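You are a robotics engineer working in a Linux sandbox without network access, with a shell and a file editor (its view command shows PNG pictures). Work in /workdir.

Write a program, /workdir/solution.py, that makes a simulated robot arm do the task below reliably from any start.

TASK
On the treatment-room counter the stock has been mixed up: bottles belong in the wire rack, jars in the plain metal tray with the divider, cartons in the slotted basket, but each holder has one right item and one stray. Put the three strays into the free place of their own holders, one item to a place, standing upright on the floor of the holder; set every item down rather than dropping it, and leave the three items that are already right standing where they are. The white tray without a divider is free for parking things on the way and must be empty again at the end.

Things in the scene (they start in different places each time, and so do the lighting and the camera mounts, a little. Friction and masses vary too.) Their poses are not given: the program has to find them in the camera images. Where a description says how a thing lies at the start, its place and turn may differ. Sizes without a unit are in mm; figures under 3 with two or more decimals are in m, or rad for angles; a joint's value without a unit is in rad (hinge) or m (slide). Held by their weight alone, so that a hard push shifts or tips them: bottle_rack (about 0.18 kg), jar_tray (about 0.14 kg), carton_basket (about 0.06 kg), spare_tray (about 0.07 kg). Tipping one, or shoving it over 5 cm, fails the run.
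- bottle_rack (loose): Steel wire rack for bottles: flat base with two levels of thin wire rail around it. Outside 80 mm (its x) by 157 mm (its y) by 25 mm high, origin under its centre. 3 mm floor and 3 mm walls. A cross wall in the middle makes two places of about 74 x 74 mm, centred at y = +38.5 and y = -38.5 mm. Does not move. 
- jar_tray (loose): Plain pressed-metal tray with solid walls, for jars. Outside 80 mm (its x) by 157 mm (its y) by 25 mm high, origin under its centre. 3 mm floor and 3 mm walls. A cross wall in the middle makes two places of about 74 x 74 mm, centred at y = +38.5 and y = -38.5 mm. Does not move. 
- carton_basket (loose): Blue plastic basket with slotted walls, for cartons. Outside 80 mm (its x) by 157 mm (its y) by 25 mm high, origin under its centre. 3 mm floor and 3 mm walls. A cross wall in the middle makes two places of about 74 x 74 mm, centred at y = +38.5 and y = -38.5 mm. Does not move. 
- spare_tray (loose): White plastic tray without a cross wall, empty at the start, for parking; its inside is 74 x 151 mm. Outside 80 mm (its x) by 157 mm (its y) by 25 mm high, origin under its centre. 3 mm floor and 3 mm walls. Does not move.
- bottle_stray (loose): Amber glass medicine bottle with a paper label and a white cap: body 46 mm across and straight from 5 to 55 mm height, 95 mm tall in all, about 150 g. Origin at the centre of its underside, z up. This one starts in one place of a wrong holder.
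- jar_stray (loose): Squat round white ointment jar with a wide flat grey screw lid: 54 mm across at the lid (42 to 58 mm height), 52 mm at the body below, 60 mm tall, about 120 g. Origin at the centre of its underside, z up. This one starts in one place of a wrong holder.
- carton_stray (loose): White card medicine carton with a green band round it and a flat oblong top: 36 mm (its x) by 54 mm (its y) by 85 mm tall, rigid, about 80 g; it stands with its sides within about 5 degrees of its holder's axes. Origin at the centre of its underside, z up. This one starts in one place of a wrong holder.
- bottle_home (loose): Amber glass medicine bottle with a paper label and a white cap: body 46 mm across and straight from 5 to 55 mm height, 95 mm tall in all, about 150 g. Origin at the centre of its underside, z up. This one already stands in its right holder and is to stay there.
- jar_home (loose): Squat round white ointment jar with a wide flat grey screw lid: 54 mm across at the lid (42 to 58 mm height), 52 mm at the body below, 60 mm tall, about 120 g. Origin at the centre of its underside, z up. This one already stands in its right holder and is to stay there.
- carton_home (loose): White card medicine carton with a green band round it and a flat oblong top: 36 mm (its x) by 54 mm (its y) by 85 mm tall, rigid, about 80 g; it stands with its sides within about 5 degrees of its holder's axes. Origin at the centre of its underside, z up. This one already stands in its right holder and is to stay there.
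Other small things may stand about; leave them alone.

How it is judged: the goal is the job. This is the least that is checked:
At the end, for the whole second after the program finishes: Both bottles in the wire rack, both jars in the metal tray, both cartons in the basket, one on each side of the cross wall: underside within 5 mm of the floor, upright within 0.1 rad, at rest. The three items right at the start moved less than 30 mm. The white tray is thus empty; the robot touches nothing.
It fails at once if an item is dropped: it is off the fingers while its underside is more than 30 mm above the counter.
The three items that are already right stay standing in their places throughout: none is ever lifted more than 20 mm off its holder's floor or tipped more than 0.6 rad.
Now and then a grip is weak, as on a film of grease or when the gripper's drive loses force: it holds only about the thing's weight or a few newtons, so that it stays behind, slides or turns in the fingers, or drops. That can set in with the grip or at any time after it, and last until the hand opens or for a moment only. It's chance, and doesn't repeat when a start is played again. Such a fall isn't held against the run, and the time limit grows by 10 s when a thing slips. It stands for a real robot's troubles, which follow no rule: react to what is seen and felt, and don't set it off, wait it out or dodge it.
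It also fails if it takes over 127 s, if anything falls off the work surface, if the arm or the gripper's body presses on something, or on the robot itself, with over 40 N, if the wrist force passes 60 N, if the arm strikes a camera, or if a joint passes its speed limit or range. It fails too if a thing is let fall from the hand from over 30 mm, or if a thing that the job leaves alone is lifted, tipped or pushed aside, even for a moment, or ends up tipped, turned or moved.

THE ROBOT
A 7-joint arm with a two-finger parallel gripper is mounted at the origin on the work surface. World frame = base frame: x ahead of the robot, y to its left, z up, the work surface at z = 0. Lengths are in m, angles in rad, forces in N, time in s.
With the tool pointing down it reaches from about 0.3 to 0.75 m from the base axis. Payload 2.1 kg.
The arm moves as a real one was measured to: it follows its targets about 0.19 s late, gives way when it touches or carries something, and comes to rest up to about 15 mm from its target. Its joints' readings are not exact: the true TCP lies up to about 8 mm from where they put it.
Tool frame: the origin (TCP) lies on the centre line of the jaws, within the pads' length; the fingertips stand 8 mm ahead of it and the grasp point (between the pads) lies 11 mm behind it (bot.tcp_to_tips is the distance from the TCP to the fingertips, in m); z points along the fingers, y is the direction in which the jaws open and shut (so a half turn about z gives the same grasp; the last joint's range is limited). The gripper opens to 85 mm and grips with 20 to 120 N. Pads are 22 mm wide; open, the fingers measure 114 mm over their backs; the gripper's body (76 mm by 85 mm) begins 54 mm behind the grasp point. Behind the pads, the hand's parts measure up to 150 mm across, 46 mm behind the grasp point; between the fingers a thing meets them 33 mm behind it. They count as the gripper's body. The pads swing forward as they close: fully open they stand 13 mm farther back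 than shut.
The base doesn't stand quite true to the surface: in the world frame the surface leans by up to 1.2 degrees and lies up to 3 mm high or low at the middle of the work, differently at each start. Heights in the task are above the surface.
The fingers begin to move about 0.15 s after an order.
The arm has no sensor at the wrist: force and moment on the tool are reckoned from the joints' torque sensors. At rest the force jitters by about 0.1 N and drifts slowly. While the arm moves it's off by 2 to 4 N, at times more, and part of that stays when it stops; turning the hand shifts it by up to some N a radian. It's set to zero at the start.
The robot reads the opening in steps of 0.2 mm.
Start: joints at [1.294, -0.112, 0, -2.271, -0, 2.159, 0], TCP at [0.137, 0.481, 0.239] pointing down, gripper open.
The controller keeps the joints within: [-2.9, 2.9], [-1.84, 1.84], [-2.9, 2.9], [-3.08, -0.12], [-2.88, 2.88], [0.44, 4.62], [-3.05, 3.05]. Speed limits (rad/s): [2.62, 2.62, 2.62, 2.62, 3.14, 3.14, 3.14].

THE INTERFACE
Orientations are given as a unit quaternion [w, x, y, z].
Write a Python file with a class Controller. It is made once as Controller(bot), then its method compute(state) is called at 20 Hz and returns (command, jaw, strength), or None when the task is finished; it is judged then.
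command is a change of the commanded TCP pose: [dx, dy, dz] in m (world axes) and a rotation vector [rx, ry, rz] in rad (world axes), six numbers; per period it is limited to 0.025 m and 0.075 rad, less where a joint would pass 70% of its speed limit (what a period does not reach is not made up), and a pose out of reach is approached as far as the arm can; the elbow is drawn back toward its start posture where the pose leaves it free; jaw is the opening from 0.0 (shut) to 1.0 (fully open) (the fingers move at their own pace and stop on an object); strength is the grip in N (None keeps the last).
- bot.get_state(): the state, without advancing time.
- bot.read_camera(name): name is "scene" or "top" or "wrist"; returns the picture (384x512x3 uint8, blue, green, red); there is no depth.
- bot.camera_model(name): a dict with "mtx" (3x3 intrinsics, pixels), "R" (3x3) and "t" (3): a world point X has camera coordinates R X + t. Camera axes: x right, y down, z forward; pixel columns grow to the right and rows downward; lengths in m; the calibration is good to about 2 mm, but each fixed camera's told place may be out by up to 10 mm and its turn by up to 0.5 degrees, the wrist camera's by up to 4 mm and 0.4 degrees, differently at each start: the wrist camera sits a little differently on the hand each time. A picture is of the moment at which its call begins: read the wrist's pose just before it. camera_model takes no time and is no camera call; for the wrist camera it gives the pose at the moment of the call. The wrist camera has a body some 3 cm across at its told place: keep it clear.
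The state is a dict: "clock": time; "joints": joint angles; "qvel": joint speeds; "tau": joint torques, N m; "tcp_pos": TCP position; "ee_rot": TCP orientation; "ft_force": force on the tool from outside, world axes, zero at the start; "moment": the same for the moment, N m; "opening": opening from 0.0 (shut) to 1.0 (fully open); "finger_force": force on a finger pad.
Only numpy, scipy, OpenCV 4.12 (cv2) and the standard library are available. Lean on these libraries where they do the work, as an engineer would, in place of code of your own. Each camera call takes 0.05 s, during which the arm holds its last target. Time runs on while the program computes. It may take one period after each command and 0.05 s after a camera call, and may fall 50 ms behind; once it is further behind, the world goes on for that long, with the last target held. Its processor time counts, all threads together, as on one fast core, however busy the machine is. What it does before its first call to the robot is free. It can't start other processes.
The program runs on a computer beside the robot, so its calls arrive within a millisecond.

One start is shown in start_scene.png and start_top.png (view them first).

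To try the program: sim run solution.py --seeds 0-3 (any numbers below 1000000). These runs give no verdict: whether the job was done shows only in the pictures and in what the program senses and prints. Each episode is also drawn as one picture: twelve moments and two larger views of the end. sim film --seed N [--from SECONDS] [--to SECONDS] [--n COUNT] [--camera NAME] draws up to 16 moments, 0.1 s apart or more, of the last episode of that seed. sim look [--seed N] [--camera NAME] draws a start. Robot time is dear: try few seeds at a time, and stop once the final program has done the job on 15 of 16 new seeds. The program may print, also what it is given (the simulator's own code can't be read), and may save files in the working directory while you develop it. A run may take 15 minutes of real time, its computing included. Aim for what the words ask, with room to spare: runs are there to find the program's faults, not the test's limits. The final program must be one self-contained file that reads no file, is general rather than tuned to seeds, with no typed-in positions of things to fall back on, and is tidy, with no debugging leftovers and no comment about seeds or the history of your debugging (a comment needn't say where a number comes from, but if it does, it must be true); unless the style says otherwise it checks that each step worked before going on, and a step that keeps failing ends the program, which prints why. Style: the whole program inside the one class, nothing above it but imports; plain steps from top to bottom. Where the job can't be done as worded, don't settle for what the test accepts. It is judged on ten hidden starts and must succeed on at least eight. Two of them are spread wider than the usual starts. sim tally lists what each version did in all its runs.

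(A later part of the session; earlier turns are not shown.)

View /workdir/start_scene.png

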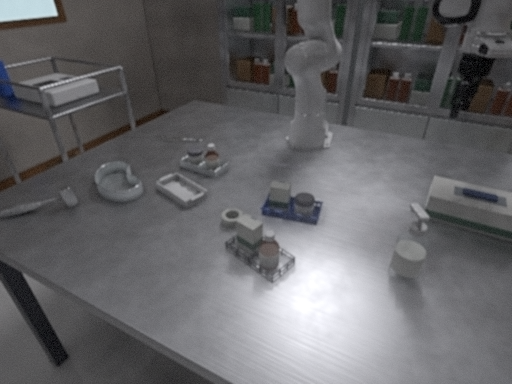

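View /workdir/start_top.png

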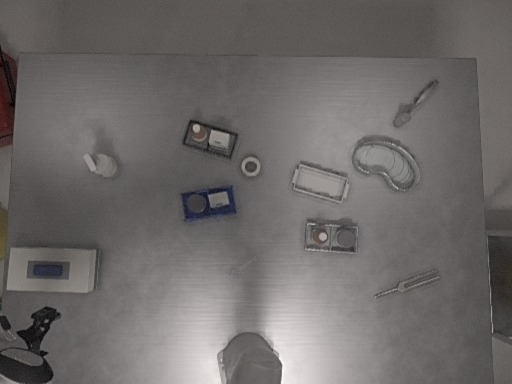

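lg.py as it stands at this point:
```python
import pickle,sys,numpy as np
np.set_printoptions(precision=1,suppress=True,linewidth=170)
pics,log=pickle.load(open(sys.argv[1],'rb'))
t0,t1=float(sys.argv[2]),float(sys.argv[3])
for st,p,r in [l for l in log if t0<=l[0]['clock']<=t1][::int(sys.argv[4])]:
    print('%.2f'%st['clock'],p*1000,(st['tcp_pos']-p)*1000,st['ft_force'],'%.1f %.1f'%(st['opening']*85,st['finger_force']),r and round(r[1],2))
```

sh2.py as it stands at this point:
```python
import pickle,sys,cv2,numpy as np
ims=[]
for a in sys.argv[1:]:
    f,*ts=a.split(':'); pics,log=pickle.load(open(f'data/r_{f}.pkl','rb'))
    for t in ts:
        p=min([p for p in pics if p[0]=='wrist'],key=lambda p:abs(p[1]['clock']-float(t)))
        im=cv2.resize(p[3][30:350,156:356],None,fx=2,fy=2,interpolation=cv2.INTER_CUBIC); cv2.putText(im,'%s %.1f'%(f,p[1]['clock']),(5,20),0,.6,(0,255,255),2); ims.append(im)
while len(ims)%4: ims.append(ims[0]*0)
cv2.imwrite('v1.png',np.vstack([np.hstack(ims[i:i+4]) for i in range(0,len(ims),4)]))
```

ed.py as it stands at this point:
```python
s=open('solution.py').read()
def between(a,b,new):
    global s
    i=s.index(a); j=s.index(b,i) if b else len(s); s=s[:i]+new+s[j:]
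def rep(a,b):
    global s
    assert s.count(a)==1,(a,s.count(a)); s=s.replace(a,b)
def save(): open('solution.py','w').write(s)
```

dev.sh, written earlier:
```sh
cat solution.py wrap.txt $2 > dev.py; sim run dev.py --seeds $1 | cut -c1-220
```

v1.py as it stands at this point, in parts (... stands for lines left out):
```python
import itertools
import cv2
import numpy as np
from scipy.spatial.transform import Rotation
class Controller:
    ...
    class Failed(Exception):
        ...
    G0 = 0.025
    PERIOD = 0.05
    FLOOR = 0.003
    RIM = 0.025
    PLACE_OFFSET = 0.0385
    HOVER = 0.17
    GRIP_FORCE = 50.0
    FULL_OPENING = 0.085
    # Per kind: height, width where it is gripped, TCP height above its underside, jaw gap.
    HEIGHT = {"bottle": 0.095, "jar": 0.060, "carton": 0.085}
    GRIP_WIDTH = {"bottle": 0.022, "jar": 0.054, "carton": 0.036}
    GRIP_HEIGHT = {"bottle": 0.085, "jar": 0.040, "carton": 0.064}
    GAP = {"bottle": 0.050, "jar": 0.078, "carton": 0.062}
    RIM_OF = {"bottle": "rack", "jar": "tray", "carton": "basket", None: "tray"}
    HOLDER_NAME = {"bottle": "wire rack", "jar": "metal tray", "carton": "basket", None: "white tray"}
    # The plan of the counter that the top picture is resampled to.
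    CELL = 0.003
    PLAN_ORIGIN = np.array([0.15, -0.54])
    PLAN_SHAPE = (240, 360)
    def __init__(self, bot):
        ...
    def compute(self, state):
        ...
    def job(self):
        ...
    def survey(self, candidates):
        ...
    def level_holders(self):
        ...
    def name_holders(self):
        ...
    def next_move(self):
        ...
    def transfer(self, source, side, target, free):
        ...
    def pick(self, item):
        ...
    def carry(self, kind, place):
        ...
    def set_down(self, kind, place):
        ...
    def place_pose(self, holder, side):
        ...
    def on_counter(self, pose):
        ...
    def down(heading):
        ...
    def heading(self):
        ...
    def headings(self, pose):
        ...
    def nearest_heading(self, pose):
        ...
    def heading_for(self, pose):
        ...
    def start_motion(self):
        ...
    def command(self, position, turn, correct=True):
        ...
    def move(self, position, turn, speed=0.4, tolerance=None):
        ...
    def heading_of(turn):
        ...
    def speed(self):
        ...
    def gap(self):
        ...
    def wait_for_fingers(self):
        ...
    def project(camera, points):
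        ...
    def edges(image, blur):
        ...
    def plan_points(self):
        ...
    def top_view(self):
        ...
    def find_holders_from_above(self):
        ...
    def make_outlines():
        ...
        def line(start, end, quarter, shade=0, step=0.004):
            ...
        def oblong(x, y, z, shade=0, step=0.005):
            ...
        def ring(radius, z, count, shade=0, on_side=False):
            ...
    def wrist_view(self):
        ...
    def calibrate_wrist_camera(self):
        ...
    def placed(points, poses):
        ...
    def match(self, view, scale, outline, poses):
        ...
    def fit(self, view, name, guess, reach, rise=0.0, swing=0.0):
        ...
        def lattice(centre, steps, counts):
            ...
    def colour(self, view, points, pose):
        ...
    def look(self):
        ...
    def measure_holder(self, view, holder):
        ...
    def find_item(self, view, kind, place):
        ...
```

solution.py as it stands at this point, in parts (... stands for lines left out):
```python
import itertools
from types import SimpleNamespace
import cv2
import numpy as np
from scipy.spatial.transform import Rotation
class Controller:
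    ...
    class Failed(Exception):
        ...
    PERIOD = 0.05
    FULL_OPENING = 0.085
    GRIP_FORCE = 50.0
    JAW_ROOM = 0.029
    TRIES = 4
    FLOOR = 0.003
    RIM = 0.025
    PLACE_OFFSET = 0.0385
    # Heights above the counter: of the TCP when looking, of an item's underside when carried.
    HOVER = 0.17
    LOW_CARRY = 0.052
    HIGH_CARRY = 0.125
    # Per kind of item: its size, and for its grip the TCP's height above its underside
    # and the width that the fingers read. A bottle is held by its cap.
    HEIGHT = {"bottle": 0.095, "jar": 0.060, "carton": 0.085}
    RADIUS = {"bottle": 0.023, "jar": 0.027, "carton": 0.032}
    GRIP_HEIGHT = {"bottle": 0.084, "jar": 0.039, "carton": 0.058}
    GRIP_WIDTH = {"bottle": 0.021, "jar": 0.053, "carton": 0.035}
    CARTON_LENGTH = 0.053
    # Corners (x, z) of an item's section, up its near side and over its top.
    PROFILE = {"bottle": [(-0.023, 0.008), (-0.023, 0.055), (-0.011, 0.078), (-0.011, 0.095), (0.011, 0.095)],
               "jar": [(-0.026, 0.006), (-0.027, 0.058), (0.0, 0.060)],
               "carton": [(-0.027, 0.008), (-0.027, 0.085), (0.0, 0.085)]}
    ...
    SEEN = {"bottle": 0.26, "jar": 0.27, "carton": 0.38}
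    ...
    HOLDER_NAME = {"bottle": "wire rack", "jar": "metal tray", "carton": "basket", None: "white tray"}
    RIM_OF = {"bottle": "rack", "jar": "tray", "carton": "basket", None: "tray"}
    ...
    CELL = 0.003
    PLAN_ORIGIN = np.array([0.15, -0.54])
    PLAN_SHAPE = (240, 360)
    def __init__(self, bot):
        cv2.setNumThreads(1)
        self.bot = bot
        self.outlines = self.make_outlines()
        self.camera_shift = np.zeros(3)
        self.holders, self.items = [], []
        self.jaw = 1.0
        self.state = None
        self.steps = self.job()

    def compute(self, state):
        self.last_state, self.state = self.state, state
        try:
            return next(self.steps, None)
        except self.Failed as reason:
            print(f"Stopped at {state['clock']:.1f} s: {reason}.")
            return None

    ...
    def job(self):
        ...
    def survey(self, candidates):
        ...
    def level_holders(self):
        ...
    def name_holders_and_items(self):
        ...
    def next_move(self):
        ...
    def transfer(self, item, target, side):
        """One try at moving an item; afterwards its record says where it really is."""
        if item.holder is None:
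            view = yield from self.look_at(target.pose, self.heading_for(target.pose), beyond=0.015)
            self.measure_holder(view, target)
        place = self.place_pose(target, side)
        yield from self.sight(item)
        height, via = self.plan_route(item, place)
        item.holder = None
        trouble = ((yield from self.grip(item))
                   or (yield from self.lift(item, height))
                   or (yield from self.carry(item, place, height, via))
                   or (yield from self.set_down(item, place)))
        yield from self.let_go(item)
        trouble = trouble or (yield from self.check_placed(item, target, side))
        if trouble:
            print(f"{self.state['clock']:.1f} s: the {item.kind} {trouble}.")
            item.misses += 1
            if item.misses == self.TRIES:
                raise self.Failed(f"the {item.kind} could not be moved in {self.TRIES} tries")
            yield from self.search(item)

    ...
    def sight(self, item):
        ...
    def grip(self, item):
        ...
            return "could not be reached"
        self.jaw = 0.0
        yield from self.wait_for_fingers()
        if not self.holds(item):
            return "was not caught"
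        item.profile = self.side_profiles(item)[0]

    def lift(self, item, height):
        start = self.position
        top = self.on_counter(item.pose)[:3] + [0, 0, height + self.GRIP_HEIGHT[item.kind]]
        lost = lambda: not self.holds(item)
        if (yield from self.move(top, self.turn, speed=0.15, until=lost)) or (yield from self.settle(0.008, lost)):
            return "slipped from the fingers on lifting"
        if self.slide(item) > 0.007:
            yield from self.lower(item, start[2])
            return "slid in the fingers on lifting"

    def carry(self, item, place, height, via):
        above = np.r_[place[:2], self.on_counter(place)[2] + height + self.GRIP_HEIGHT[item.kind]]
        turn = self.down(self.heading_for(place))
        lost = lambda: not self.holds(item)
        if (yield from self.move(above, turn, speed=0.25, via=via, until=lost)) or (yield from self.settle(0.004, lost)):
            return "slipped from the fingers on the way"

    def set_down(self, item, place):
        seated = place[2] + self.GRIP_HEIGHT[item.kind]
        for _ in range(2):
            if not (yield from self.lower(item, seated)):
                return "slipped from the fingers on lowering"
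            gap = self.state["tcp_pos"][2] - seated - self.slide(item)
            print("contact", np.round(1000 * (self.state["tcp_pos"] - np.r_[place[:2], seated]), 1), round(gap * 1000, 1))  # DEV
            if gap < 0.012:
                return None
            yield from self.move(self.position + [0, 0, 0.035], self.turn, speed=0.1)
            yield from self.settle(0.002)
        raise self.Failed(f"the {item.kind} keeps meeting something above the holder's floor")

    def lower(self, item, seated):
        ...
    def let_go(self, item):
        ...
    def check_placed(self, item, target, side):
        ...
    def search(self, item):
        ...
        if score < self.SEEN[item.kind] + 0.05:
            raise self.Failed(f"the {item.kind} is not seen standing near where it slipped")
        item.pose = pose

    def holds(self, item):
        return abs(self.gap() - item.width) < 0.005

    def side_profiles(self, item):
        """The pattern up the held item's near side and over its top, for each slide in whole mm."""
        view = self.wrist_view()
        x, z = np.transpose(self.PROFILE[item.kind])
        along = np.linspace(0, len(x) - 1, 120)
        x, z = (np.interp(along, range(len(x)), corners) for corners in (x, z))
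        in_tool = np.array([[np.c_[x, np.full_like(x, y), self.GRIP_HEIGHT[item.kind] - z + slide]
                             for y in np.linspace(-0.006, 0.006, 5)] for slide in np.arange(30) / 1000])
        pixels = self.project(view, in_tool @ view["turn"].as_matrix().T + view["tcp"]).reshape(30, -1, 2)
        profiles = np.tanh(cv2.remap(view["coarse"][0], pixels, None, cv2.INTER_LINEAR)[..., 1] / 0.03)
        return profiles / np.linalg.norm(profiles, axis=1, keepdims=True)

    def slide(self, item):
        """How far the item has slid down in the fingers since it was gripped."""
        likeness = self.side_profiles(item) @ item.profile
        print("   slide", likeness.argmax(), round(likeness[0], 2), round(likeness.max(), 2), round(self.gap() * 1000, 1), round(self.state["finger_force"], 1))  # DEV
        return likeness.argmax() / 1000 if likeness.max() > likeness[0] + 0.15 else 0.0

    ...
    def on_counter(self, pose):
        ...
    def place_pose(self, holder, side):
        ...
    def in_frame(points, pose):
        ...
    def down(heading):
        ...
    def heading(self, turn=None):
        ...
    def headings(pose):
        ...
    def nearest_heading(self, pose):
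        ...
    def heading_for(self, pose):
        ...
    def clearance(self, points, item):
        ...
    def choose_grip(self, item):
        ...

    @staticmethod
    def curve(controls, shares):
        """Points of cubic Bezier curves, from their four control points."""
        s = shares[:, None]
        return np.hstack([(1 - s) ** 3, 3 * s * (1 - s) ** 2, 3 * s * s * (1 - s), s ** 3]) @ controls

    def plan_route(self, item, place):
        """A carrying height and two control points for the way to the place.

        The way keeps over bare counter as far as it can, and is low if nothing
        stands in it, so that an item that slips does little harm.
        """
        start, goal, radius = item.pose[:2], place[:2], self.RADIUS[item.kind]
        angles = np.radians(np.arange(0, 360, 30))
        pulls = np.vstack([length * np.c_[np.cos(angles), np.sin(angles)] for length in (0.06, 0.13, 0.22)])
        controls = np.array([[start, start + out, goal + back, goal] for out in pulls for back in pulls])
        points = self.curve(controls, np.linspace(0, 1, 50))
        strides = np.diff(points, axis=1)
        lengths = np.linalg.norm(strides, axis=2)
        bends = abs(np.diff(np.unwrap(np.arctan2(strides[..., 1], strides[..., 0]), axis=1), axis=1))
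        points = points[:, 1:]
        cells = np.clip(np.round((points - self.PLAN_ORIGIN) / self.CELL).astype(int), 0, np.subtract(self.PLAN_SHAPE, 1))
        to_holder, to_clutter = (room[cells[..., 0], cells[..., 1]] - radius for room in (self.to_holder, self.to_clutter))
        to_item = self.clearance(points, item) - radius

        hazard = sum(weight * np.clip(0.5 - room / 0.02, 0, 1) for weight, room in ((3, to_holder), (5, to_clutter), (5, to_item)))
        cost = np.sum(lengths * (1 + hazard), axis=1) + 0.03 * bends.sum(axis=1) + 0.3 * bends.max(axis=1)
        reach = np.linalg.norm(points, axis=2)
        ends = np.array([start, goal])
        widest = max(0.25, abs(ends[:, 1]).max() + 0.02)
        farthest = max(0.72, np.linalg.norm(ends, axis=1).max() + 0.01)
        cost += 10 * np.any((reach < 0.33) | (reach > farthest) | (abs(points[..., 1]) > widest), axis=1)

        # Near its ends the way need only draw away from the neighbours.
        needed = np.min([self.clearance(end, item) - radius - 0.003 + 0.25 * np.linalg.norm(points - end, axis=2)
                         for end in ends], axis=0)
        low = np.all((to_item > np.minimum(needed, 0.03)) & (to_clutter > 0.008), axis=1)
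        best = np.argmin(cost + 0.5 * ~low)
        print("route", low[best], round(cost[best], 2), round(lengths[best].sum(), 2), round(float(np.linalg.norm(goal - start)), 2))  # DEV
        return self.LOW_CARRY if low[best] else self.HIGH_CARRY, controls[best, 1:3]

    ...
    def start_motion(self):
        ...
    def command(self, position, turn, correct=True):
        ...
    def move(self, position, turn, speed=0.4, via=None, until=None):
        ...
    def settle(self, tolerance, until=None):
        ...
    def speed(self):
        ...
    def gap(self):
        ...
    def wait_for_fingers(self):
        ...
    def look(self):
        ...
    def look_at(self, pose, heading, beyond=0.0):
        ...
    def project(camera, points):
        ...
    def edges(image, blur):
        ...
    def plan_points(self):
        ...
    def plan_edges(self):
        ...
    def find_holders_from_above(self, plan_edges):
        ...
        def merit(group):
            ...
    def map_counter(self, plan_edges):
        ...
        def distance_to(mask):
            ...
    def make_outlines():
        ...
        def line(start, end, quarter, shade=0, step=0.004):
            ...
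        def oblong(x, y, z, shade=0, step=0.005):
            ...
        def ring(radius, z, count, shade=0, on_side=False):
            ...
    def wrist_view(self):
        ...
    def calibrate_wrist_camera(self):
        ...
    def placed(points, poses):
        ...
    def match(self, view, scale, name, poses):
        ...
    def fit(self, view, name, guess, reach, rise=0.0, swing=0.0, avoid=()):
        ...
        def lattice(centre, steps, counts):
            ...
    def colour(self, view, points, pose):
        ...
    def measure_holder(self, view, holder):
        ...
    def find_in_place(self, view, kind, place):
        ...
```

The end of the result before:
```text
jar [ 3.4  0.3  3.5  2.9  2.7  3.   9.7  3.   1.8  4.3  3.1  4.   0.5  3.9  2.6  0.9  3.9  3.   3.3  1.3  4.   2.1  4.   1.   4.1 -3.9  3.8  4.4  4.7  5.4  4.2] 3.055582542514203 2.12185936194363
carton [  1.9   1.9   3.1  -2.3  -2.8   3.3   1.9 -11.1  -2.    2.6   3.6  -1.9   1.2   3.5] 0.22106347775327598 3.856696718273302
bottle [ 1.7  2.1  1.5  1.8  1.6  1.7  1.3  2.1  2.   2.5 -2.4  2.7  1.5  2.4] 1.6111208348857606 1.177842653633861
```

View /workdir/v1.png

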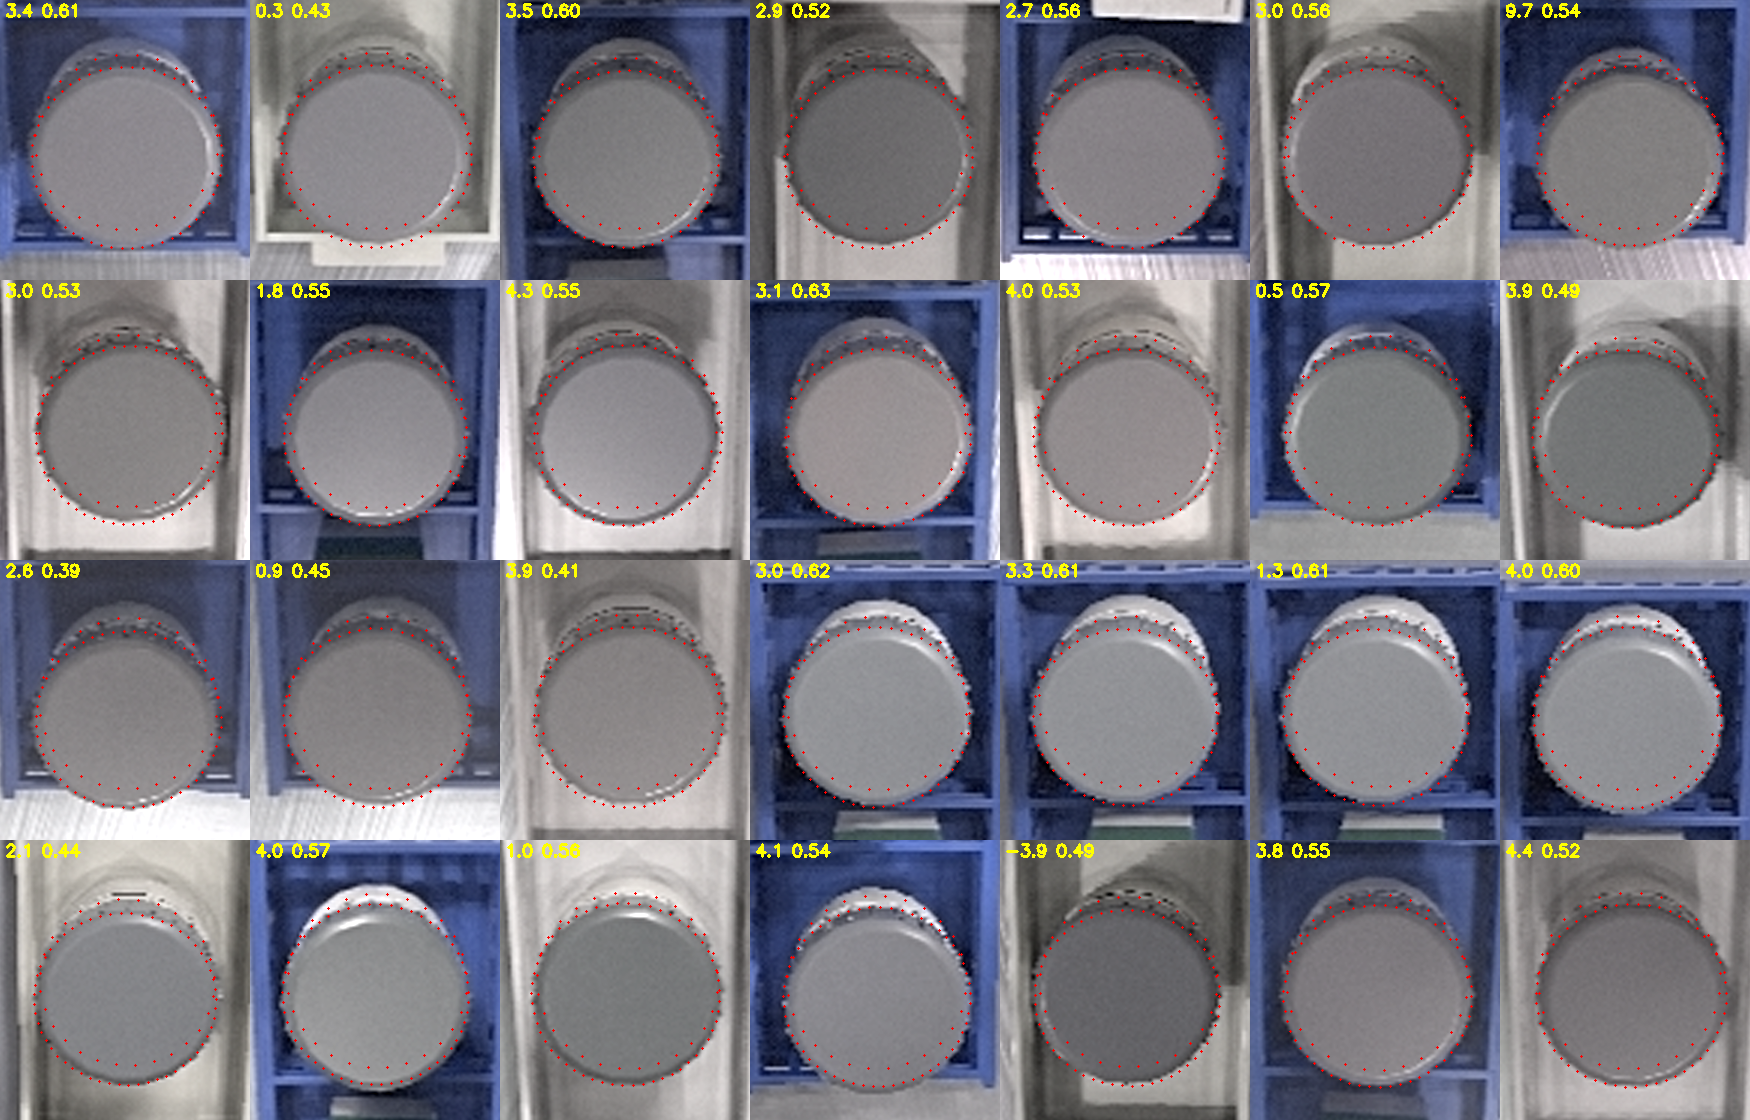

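```bash
cd /workdir; python3 lg.py data/r_224588.pkl 18.5 22.6 3; python3 lg.py data/r_2474548.pkl 42.5 45.6 3; python3 sh2.py 224588:12.8:15.5:21.5:23.5 2474548:4:8:44.6:46.2
```

View /workdir/v1.png

```text
18.52 [605.7 277.7 102.1] [-36.7 -33.6   1.7] [-1.3 -1.6 -2.9] 51.7 52.3 0.0
18.67 [607.5 280.8 102.1] [-20.1 -18.6  -6.7] [-1.3 -2.1 -0. ] 51.7 52.3 0.0
18.82 [607.5 280.8 102.1] [-10.3  -7.9 -11. ] [-1.2 -2.6 -2.7] 51.7 52.3 0.0
18.97 [607.5 280.8 102.1] [-6.1 -5.3 -9.4] [-2.2 -1.  -3.2] 51.7 52.3 0.0
19.12 [607.5 280.8 102.1] [-3.3 -4.1 -5.4] [-2.6 -0.8 -1.8] 51.7 52.3 0.0
19.27 [607.5 280.8 102.1] [-1.1 -2.9 -1.9] [-2.5 -1.5 -3. ] 51.7 52.3 0.0
19.42 [607.5 280.8 101.3] [-0.2 -1.1  1.1] [-3.9 -0.8 -2.5] 51.7 52.3 0.0
19.57 [607.5 280.8  96.8] [-0.3  0.6  6.5] [-1.  -0.9 -1.7] 51.7 52.3 0.0
19.72 [607.5 280.8  92.3] [-0.8  1.5 10.5] [-0.7 -2.5 -1.8] 51.7 52.3 0.0
19.87 [607.5 280.8  88.1] [-1.6  0.7 12. ] [-3.1 -1.6 -1.3] 51.7 52.3 0.0
20.02 [607.5 280.8  83.9] [-2.6 -0.8 11.6] [-1.2  0.3 -0.1] 51.7 52.3 0.0
20.17 [607.5 280.8  79.7] [-3.7 -2.3 11.3] [-1.5 -1.2  0.1] 51.7 52.3 0.0
20.32 [607.5 280.8  75.5] [-3.9 -2.8 11.7] [-1.5 -1.3  1.4] 51.7 52.3 0.0
20.47 [607.5 280.8  71.3] [-2.3 -2.  12.2] [-1.5  0.1 -0.6] 51.7 52.3 0.0
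20.62 [607.5 280.8  67.1] [-0.5 -1.  12.2] [-2.9 -1.1 -0.7] 51.7 52.3 0.0
20.77 [607.5 280.8  62.9] [ 0.7 -0.3 11.9] [-2.9 -0.8 -0.6] 51.7 52.3 0.0
20.92 [607.5 280.8  58.7] [ 1.4  0.  11.8] [-2.4 -0.4  1.6] 51.7 52.3 0.0
21.07 [607.5 280.8  54.5] [ 1.8  0.2 11.8] [-1.7  0.1 -1.3] 51.7 52.3 0.0
21.22 [607.5 280.8  50.3] [ 1.8  0.2 11.9] [-2.9  0.1  0.9] 51.7 52.3 0.0
21.37 [607.5 280.8  46.1] [ 1.7  0.3 12. ] [-1.7 -0.3 -0.5] 51.7 52.3 0.0
21.52 [607.5 280.8  41.9] [ 1.9  0.7 15.5] [-3.9 -1.9  3.5] 51.7 52.6 0.0
21.67 [607.5 280.8  43.5] [ 1.9  0.8 13.7] [-5.3 -1.8  6.4] 51.7 52.9 0.94
21.87 [607.5 280.8  43.5] [ 1.9  0.9 13.7] [-5.2 -1.8  6.8] 51.7 52.9 0.94
22.02 [607.5 280.8  43.5] [ 1.5  0.4 10.3] [-1.8 -0.2  1.5] 71.6 0.0 0.94
22.17 [607.5 280.8  43.5] [ 1.1 -0.   7. ] [-0.2  2.5  1.9] 79.9 0.0 0.94
22.32 [607.5 280.8  51.6] [ 1.1 -0.1 -1.7] [0.5 2.  2.4] 79.9 0.0 0.94
22.47 [607.5 280.8  72.4] [  1.2  -0.  -22.4] [-0.4  2.2  1.8] 79.9 0.0 0.94
42.51 [633.7 214.2 139.2] [2.3 1.1 4.8] [-2.   0.4 -2. ] 20.3 48.9 0.0
42.66 [633.7 214.2 135. ] [2.2 0.2 8.7] [-0.8  0.2 -1.9] 20.3 48.9 0.0
42.81 [633.7 214.2 130.8] [ 0.1 -0.7 10.5] [-0.2 -1.  -0.8] 20.3 48.9 0.0
42.96 [633.7 214.2 126.6] [-2.9 -1.7 11.4] [ 0.5  1.1 -0.1] 20.3 48.9 0.0
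43.11 [633.7 214.2 122.4] [-4.9 -2.4 12.5] [0.5 1.1 1. ] 20.3 48.9 0.0
43.26 [633.7 214.2 118.2] [-4.1 -2.2 13. ] [-0.4  1.  -0.6] 20.3 48.9 0.0
43.41 [633.7 214.2 114. ] [-2.5 -1.7 12.7] [-0.4 -0.3 -0. ] 20.3 48.9 0.0
43.56 [633.7 214.2 109.8] [-1.  -1.2 12.2] [ 0.5  1.3 -2.6] 20.3 48.9 0.0
43.71 [633.7 214.2 105.6] [-0.1 -0.6 11.9] [1.1 1.5 0. ] 20.3 48.9 0.0
43.86 [633.7 214.2 101.4] [ 0.2 -0.1 11.9] [-1.5 -2.2  1. ] 20.3 48.9 0.0
44.01 [633.7 214.2  97.2] [ 0.3  0.2 11.9] [-0.5  0.5  0.4] 20.3 48.9 0.0
44.16 [633.7 214.2  93. ] [ 0.2  0.3 11.9] [-0.   1.2  1.3] 20.3 48.9 0.0
44.31 [633.7 214.2  88.8] [ 0.1  0.2 11.8] [ 1.6 -0.6  0.6] 20.3 48.9 0.0
44.46 [633.7 214.2  84.6] [ 0.7  0.8 15.5] [-1.1 -0.8  4.9] 20.3 49.2 0.0
44.66 [633.7 214.2  87.6] [ 1.   0.9 12.4] [-1.7 -0.4  4.7] 20.3 49.3 0.59
44.81 [633.7 214.2  87.6] [ 0.8  0.9 11.9] [-2.3  0.3  1.2] 26.1 0.0 0.59
44.96 [633.7 214.2  87.6] [0.5 0.7 9.3] [-1.4 -0.8  1.5] 48.3 0.0 0.59
45.11 [633.7 214.2  88.6] [0.4 0.7 6.9] [-1.3 -1.   1.1] 50.0 0.0 0.59
45.26 [633.7 214.2 101.6] [ 0.4  0.7 -6.2] [-1.4 -1.4  0.2] 50.0 0.0 0.59
45.41 [633.7 214.2 124. ] [  0.9   0.9 -28. ] [-0.7  0.6  0.2] 50.0 0.0 0.59
45.56 [633.7 214.2 148.8] [  5.    2.3 -42.9] [-1.1 -1.  -2.9] 50.0 0.0 0.59
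```

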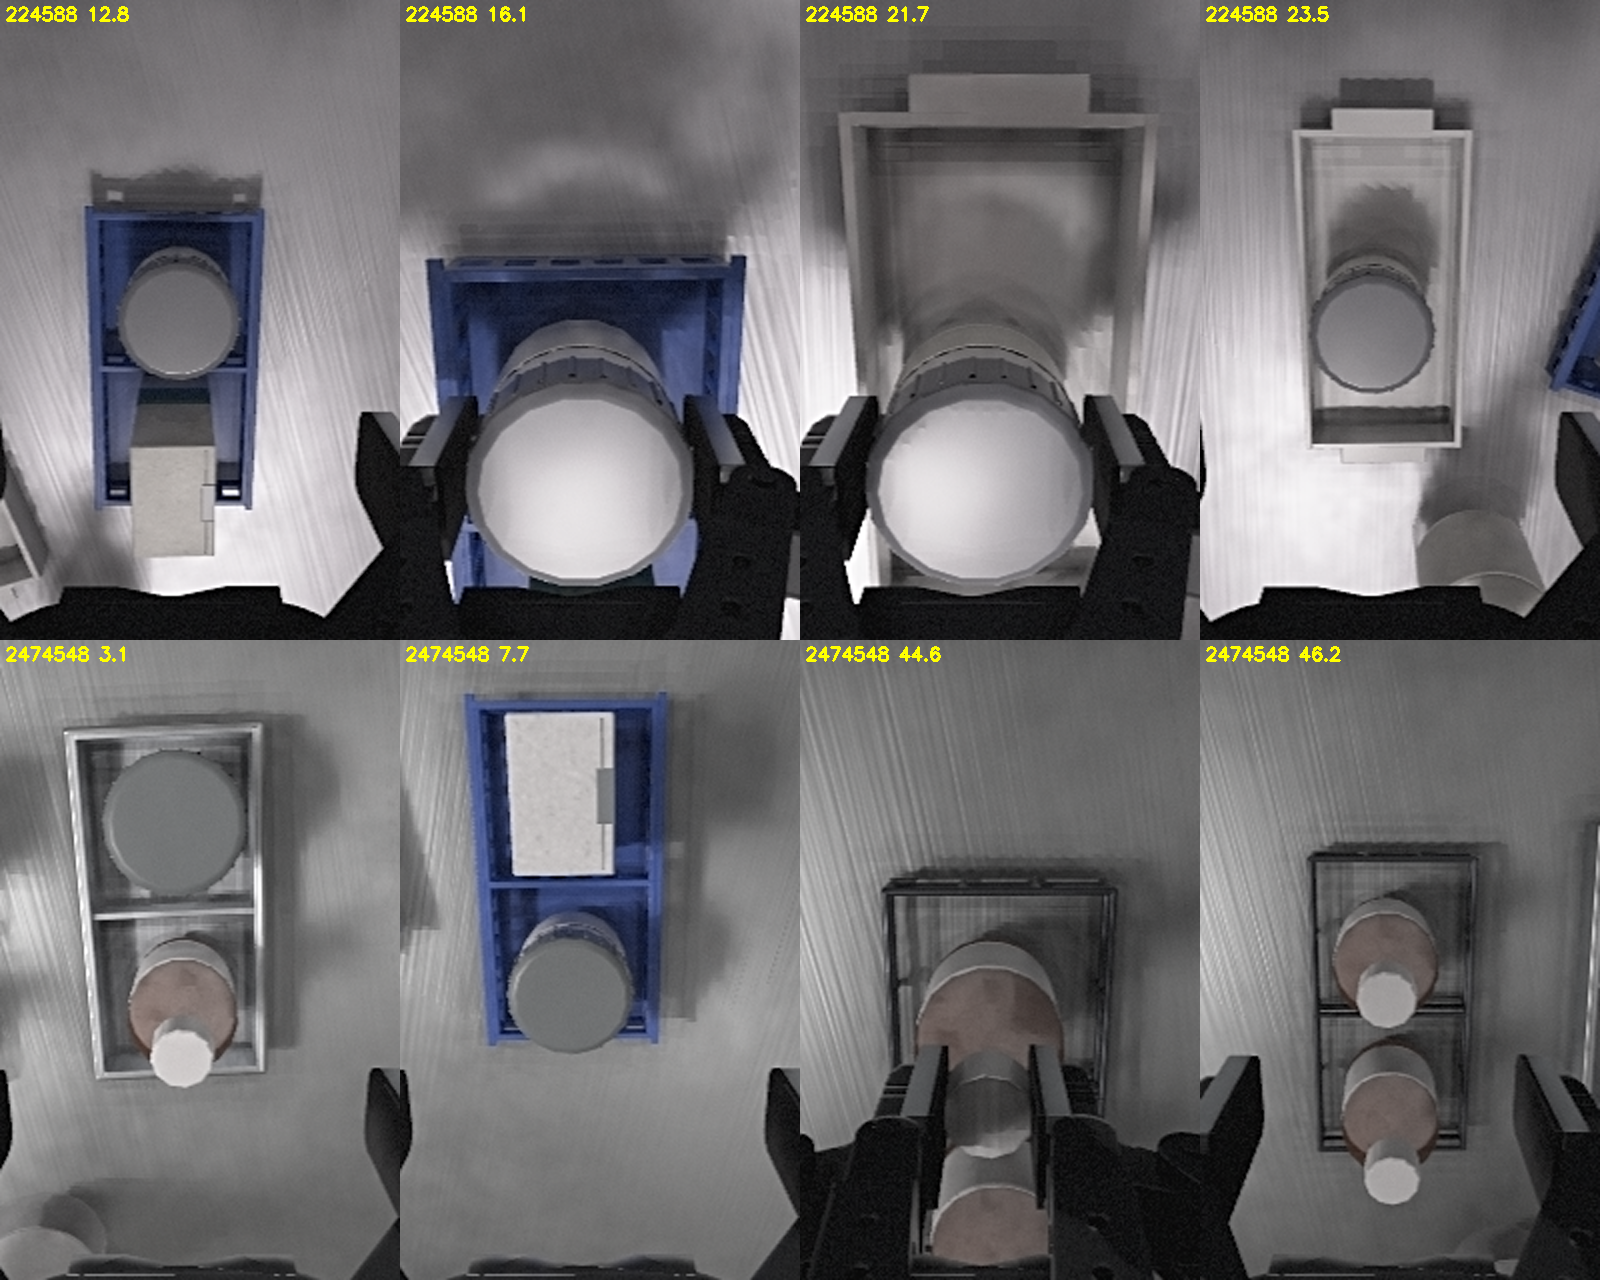

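```bash
cd /workdir; python3 - <<'E'
from ed import *
rep("        return likeness.argmax() / 1000 if likeness.max() > likeness[0] + 0.15 else 0.0","        return likeness.argmax() / 1000 if likeness.max() > max(0.4, likeness[0] + 0.2) else 0.0")
rep("LOW_CARRY = 0.052","LOW_CARRY = 0.055")
rep('"carton": 0.058}','"carton": 0.062}')
rep('''        self.last_state, self.state = self.state, state
''','''        self.last_state, self.state = self.state, state
        self.pad_forces = self.pad_forces[1:] + [state["finger_force"]]
''')
rep("        self.state = None\n","        self.state, self.pad_forces = None, [0.0] * 3\n")
rep('''        height, via = self.plan_route(item, place)
''','''        start = self.place_pose(item.holder, item.side) if item.holder and item.side else item.pose
        height, via = self.plan_route(item, start, place)
''')
rep("self.lift(item, height)","self.lift(item, start, height)")
between("    def lift(self","    def set_down",'''    def lift(self, item, start, height):
        """Rise to carrying height, drawing away from the walls towards the place's centre."""
        gripped = self.position
        top = self.on_counter(start)[:3] + [0, 0, height + self.GRIP_HEIGHT[item.kind]]
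        failing = lambda: self.grip_is_weak() or not self.holds(item)
        if not (yield from self.move(top, self.turn, speed=0.15, until=failing)):
            yield from self.settle(0.008, failing)
        if not self.holds(item):
            return "slipped from the fingers on lifting"
        if self.grip_is_weak() or self.slide(item) > 0.008:
            yield from self.lower(item, gripped[2])
            return "was held too weakly on lifting"

    def carry(self, item, place, height, via):
        """Follow the route; if the grip weakens, set the item down on bare counter rather than go on."""
        above = self.on_counter(place)[:3] + [0, 0, height + self.GRIP_HEIGHT[item.kind]]
        turn = self.down(self.heading_for(place))
        failing = lambda: not self.holds(item) or self.grip_is_weak() and self.is_bare(self.position, item)
        cut_short = yield from self.move(above, turn, speed=0.25, via=via, until=failing)
        if self.holds(item):
            yield from self.settle(0.004, lambda: not self.holds(item))
        if not self.holds(item):
            return "slipped from the fingers on the way"
        if cut_short:
            yield from self.lower(item, self.on_counter(np.r_[self.position, 0])[2] + self.GRIP_HEIGHT[item.kind])
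            return "was held too weakly on the way"

''')
rep('''    def side_profiles''','''    def grip_is_weak(self):
        return max(self.pad_forces) < 0.3 * self.GRIP_FORCE

    def side_profiles''')
rep('''    def plan_route(self, item, place):''','''    def room_at(self, points, item):
        """The gaps from the item, if it were at these points, to holders, clutter and other items."""
        cells = np.round((points - self.PLAN_ORIGIN) / self.CELL).astype(int)
        cells = tuple(np.moveaxis(np.clip(cells, 0, np.subtract(self.PLAN_SHAPE, 1)), -1, 0))
        return np.array([self.to_holder[cells], self.to_clutter[cells], self.clearance(points, item)]) - self.RADIUS[item.kind]

    def is_bare(self, position, item):
        return np.all(self.room_at(position[:2], item) > [0.012, 0.025, 0.03])

    def plan_route(self, item, start, place):''')
rep("start, goal, radius = item.pose[:2], place[:2]","start, goal, radius = start[:2], place[:2]")
between("        cells = np.clip(np.round((points - self.PLAN_ORIGIN) / self.CELL).astype(int), 0, np.sub","        hazard =",'''        to_holder, to_clutter, to_item = self.room_at(points, item)

''')
save()
E
cat > inject.txt <<'E'

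Inner = Controller
class Controller(Inner):
    def carry(s, item, place, height, via):
        g=super().carry(item, place, height, via); s.n=getattr(s,'n',0)+1
        rng=np.random.default_rng(int(s.position[0]*1e6)); D=np.linalg.norm(place[:2]-s.position[:2]); p0=s.position[:2]; at=rng.uniform(0.1,0.9)*D
        drop=item.misses==0 or s.n==0; k=0
        while True:
            try: c=next(g)
            except StopIteration as e: return e.value
            if drop and np.linalg.norm(s.state['tcp_pos'][:2]-p0)>at:
                if k==0: print('INJECT',item.kind,round(s.state['clock'],1),height,np.round(s.room_at(s.state['tcp_pos'][:2],item),3))
                k+=1; c=(c[0],(item.width+0.008)/0.085,c[2])
            yield c
E
cat > flt.sh <<'E'
grep -v 'holder \|^    shift\|route\|drawn\|printed' o.txt | awk '/  slide/{if($2>4||$6<45)print;next}1'
E
bash dev.sh 15-18 inject.txt > o.txt; bash flt.sh; grep drawn o.txt
```

```text
seed 15: ran (50.13 s, 2.98 s of it while the program computed)
  peaks (forces smoothed over 0.04 s; joint_speed as a share of its limit): {'wrist_N': 9.62, 'joint_speed': 0.44}
    margin [3.96 4.79] [('jar', 0.5), ('bottle', 0.68), ('carton', 0.72), ('jar', 0.59), ('bottle', 0.43), ('carton', 0.67)]
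    sight jar [ 0.484  0.02   0.008 -0.094] [-1.4 -1.1  0.   0. ] 0.54 15.6
    INJECT jar 20.6 0.055 [0.018 0.038 0.099]
    22.0 s: the jar slipped from the fingers on the way.
    search [ 0.538 -0.099  0.004  0.177] 0.55
    sight jar [ 0.538 -0.098  0.004  0.177] [0.2 0.6 0.  0. ] 0.54 26.6
    contact [ 2.6 -1.3  9.4] 9.4
    placed jar [ 1.3 -4.6  0.   0. ] 0.57 36.4
    sight carton [ 0.521 -0.231  0.002 -0.271] [ 1.1  0.8  0.  -4.9] 0.68 38.0
    INJECT carton 43.1 0.055 [0.029 0.032 0.115]
    44.4 s: the carton slipped from the fingers on the way.
    search [ 0.438 -0.08   0.005 -0.99 ] 0.45
    sight carton [ 0.437 -0.089  0.005 -0.985] [-0.8 -9.3  0.   4.3] 0.24 48.0
    sight carton [ 0.436 -0.089  0.005 -0.985] [-1.4 -9.2  0.   4.5] 0.22 48.3
    sight carton [ 0.437 -0.09   0.005 -0.975] [-1.2 -9.6  0.  15. ] 0.23 48.5
    sight carton [ 0.437 -0.089  0.005 -1.009] [ -0.8  -9.3   0.  -19.4] 0.25 48.8
    Stopped at 48.8 s: the carton is no longer where it was seen.
    data/r_2536341.pkl
seed 16: ran (22.96 s, 2.96 s of it while the program computed)
  peaks (forces smoothed over 0.04 s; joint_speed as a share of its limit): {'wrist_N': 6.0, 'joint_speed': 0.37}
    margin [4.21 4.82] [('bottle', 0.49), ('carton', 0.81), ('jar', 0.36), ('bottle', 0.68), ('carton', 0.63), ('jar', 0.66)]
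    sight jar [ 0.595 -0.187  0.01   0.264] [ 0.2 -1.6  0.   0. ] 0.56 14.0
    INJECT jar 19.4 0.055 [-0.027  0.072  0.04 ]
    20.8 s: the jar slipped from the fingers on the way.
    search [ 0.469 -0.257  0.01   0.403] 0.24
    Stopped at 21.6 s: the jar is not seen standing near where it slipped.
    data/r_2532875.pkl
seed 17: ran (23.83 s, 2.93 s of it while the program computed)
  peaks (forces smoothed over 0.04 s; joint_speed as a share of its limit): {'wrist_N': 7.07, 'joint_speed': 0.36}
    margin [4.15 4.8 ] [('carton', 0.56), ('jar', 0.65), ('jar', 0.47), ('bottle', 0.68), ('bottle', 0.49), ('carton', 0.75)]
    sight jar [0.628 0.113 0.013 0.085] [ 1.3 -0.7  0.   0. ] 0.58 14.6
    INJECT jar 20.2 0.055 [0.041 0.07  0.072]
    21.7 s: the jar slipped from the fingers on the way.
    search [ 0.505 -0.221  0.004 -0.251] 0.22
    Stopped at 22.5 s: the jar is not seen standing near where it slipped.
    data/r_2533042.pkl
seed 18: ran (44.63 s, 3.12 s of it while the program computed)
  peaks (forces smoothed over 0.04 s; joint_speed as a share of its limit): {'wrist_N': 5.57, 'joint_speed': 0.39}
    margin [4.2 4.5] [('bottle', 0.68), ('carton', 0.63), ('jar', 0.46), ('bottle', 0.48), ('carton', 0.71), ('jar', 0.65)]
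    sight jar [ 0.697 -0.096  0.009  0.061] [-1.9  0.4  0.   0. ] 0.54 12.1
    18.1 s: the jar was held too weakly on lifting.
    search [ 0.7   -0.097  0.009  3.202] 0.58
    sight jar [ 0.7   -0.097  0.009  3.202] [-0.  -0.2  0.   0. ] 0.57 21.8
    contact [ 0.1  0.  -6. ] -6.0
    placed jar [ 1.2 -3.3  0.   0. ] 0.38 33.7
    sight carton [ 0.408  0.292 -0.001 -0.339] [-0.3 -0.5  0.   0.4] 0.73 36.0
    INJECT carton 41.5 0.125 [-0.003  0.053  0.053]
    42.2 s: the carton slipped from the fingers on the way.
    search [ 0.492  0.248 -0.003  2.825] 0.36
    Stopped at 43.1 s: the carton is not seen standing near where it slipped.
    data/r_2535931.pkl
4 run
seed 15 drawn, picture: /workdir/pics/film_22_15.png
seed 16 drawn, picture: /workdir/pics/film_22_16.png
seed 17 drawn, picture: /workdir/pics/film_22_17.png
seed 18 drawn, picture: /workdir/pics/film_22_18.png
```

```bash
cd /workdir; python3 - <<'E'
import pickle,cv2,numpy as np
ims=[]
for f,t in (('2536341',45.3),('2536341',48),('2532875',22),('2533042',23),('2535931',44),('2536341',23)):
    pics,log=pickle.load(open(f'data/r_{f}.pkl','rb')); p=min([p for p in pics if p[0]=='wrist'],key=lambda p:abs(p[1]['clock']-t)); ims.append(p[3])
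cv2.imwrite('v1.png',np.vstack([np.hstack(ims[:3]),np.hstack(ims[3:])]))
E
sim film --seed 17 --from 20.1 --to 21.6 --n 16 --camera wrist; python3 lg.py data/r_2533042.pkl 20 21.5 1
```

View /workdir/v1.png

```text
picture: /workdir/pics/part_0_17.png
20.03 [ 548.7 -151.8   96.5] [25.6 46.   0.2] [ 0.6 -0.9  1.2] 51.9 52.2 0.0
20.08 [ 542.6 -162.6   96.3] [26.1 46.1  0.1] [ 0.3 -0.7  1.6] 51.9 52.2 0.0
20.13 [ 536.5 -173.4   96.1] [26.3 46.   0.1] [ 3.3 -1.4  0.1] 51.9 52.3 0.0
20.18 [ 530.5 -184.    95.9] [26.3 45.7  0.2] [ 2.2 -2.   1. ] 51.9 52.3 0.72
20.23 [ 524.5 -194.4   95.7] [26.  45.2  0.4] [ 1.9  0.6 -0.9] 51.9 52.3 0.72
20.28 [ 518.7 -204.5   95.5] [25.4 44.4  0.6] [ 3.5 -0.8  0.5] 51.9 52.3 0.72
20.33 [ 513.  -214.3   95.3] [24.6 43.2  0.9] [ 2.6 -0.1 -0.2] 51.9 52.3 0.72
20.38 [ 507.7 -223.5   95.1] [23.4 41.8  1.2] [ 2.5 -1.4  2.1] 57.7 0.0 0.72
20.43 [ 507.7 -223.5   95.1] [17.1 31.2  1.5] [ 2.1 -0.7  0.8] 60.8 0.0 0.96
20.48 [ 507.7 -223.5   95.1] [10.9 20.9  2. ] [ 2.3 -1.7  1.1] 61.0 0.0 0.96
20.53 [ 507.7 -223.5   95.1] [ 5.  11.1  2.4] [ 3.  -2.4  1.1] 61.0 0.0 0.96
20.58 [ 507.7 -223.5   95.1] [-0.3  2.8  2.7] [ 2.  -2.4  2.8] 61.0 0.0 0.96
20.63 [ 507.7 -223.5   95.1] [-4.2 -3.   3.1] [ 1.5 -2.6  1.1] 66.8 0.0 0.96
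20.68 [ 507.7 -223.5   95.1] [-6.6 -6.3  3.3] [ 2.6 -1.3  0.9] 73.6 0.0 0.96
20.73 [ 507.7 -223.5   95.1] [-7.8 -7.5  3.5] [ 1.3 -0.9  0.8] 80.1 0.0 0.96
20.78 [ 507.7 -223.5   95.1] [-8.1 -7.3  3.7] [ 2.7 -0.4  0.9] 81.9 0.0 0.96
20.83 [ 507.7 -223.5   95.1] [-7.8 -6.3  3.7] [ 0.4 -0.8  1.8] 82.1 0.0 0.96
20.88 [ 507.7 -223.5   96. ] [-7.3 -5.   2.8] [-0.5 -2.5  1.9] 82.1 0.0 0.96
20.93 [ 507.7 -223.5   98.6] [-6.8 -3.8  0.1] [ 1.2 -2.   1.7] 82.1 0.0 0.96
20.98 [ 507.7 -223.5  102.5] [-6.4 -2.8 -3.9] [ 1.3 -2.   0.6] 82.1 0.0 0.96
21.03 [ 507.7 -223.5  107.7] [-6.  -1.9 -9. ] [ 1.6 -2.4  0.3] 82.1 0.0 0.96
21.08 [ 507.7 -223.5  113.7] [ -5.5  -1.2 -14.9] [ 2.  -3.   0.5] 82.1 0.0 0.96
21.13 [ 507.7 -223.5  120.5] [ -4.9  -0.5 -20.9] [ 2.4 -5.4  1.2] 82.1 0.0 0.96
21.18 [ 507.7 -223.5  127.7] [ -3.9   0.1 -26.5] [ 1.  -4.4 -0.3] 82.1 0.0 0.96
21.23 [ 507.7 -223.5  135.2] [ -2.5   0.4 -31.3] [ 0.8 -2.8 -1.3] 82.1 0.0 0.96
21.28 [ 507.7 -223.5  142.7] [ -0.9   0.7 -34.9] [ 1.7 -3.5 -0.6] 82.1 0.0 0.96
21.33 [ 507.7 -223.5  149.9] [  0.5   1.2 -37.2] [ 2.1 -2.7 -0.1] 82.1 0.0 0.96
21.38 [ 507.7 -223.5  156.7] [  1.6   1.8 -37.9] [ 1.4 -3.2 -2.1] 82.1 0.0 0.96
21.43 [ 507.7 -223.5  162.8] [  2.5   2.3 -36.8] [ 2.6 -2.3 -1.2] 82.1 0.0 0.96
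21.48 [ 507.7 -223.5  167.9] [  3.1   2.5 -34.1] [ 0.2 -3.3 -1.2] 82.1 0.0 0.96
```

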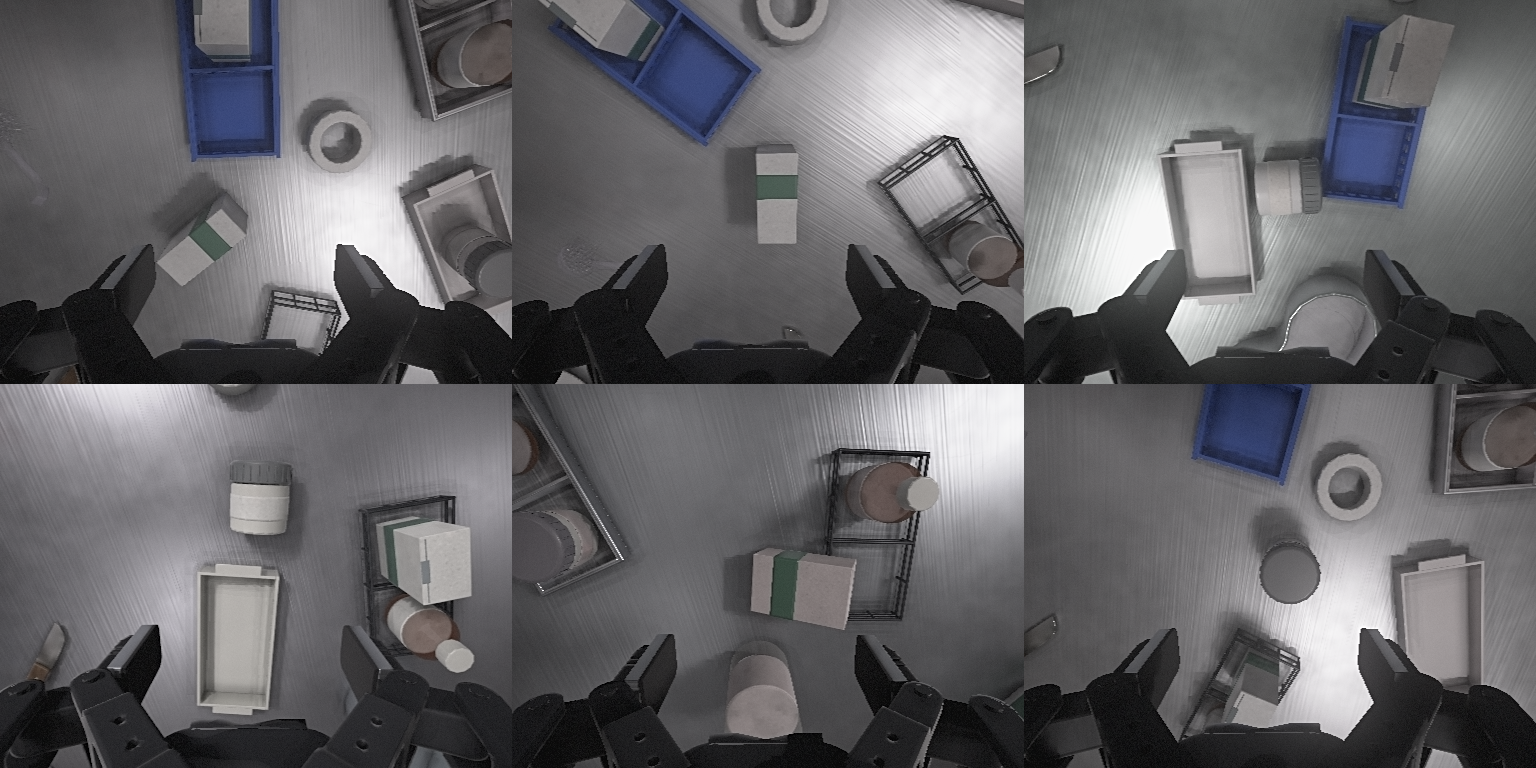

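View /workdir/pics/part_0_17.png

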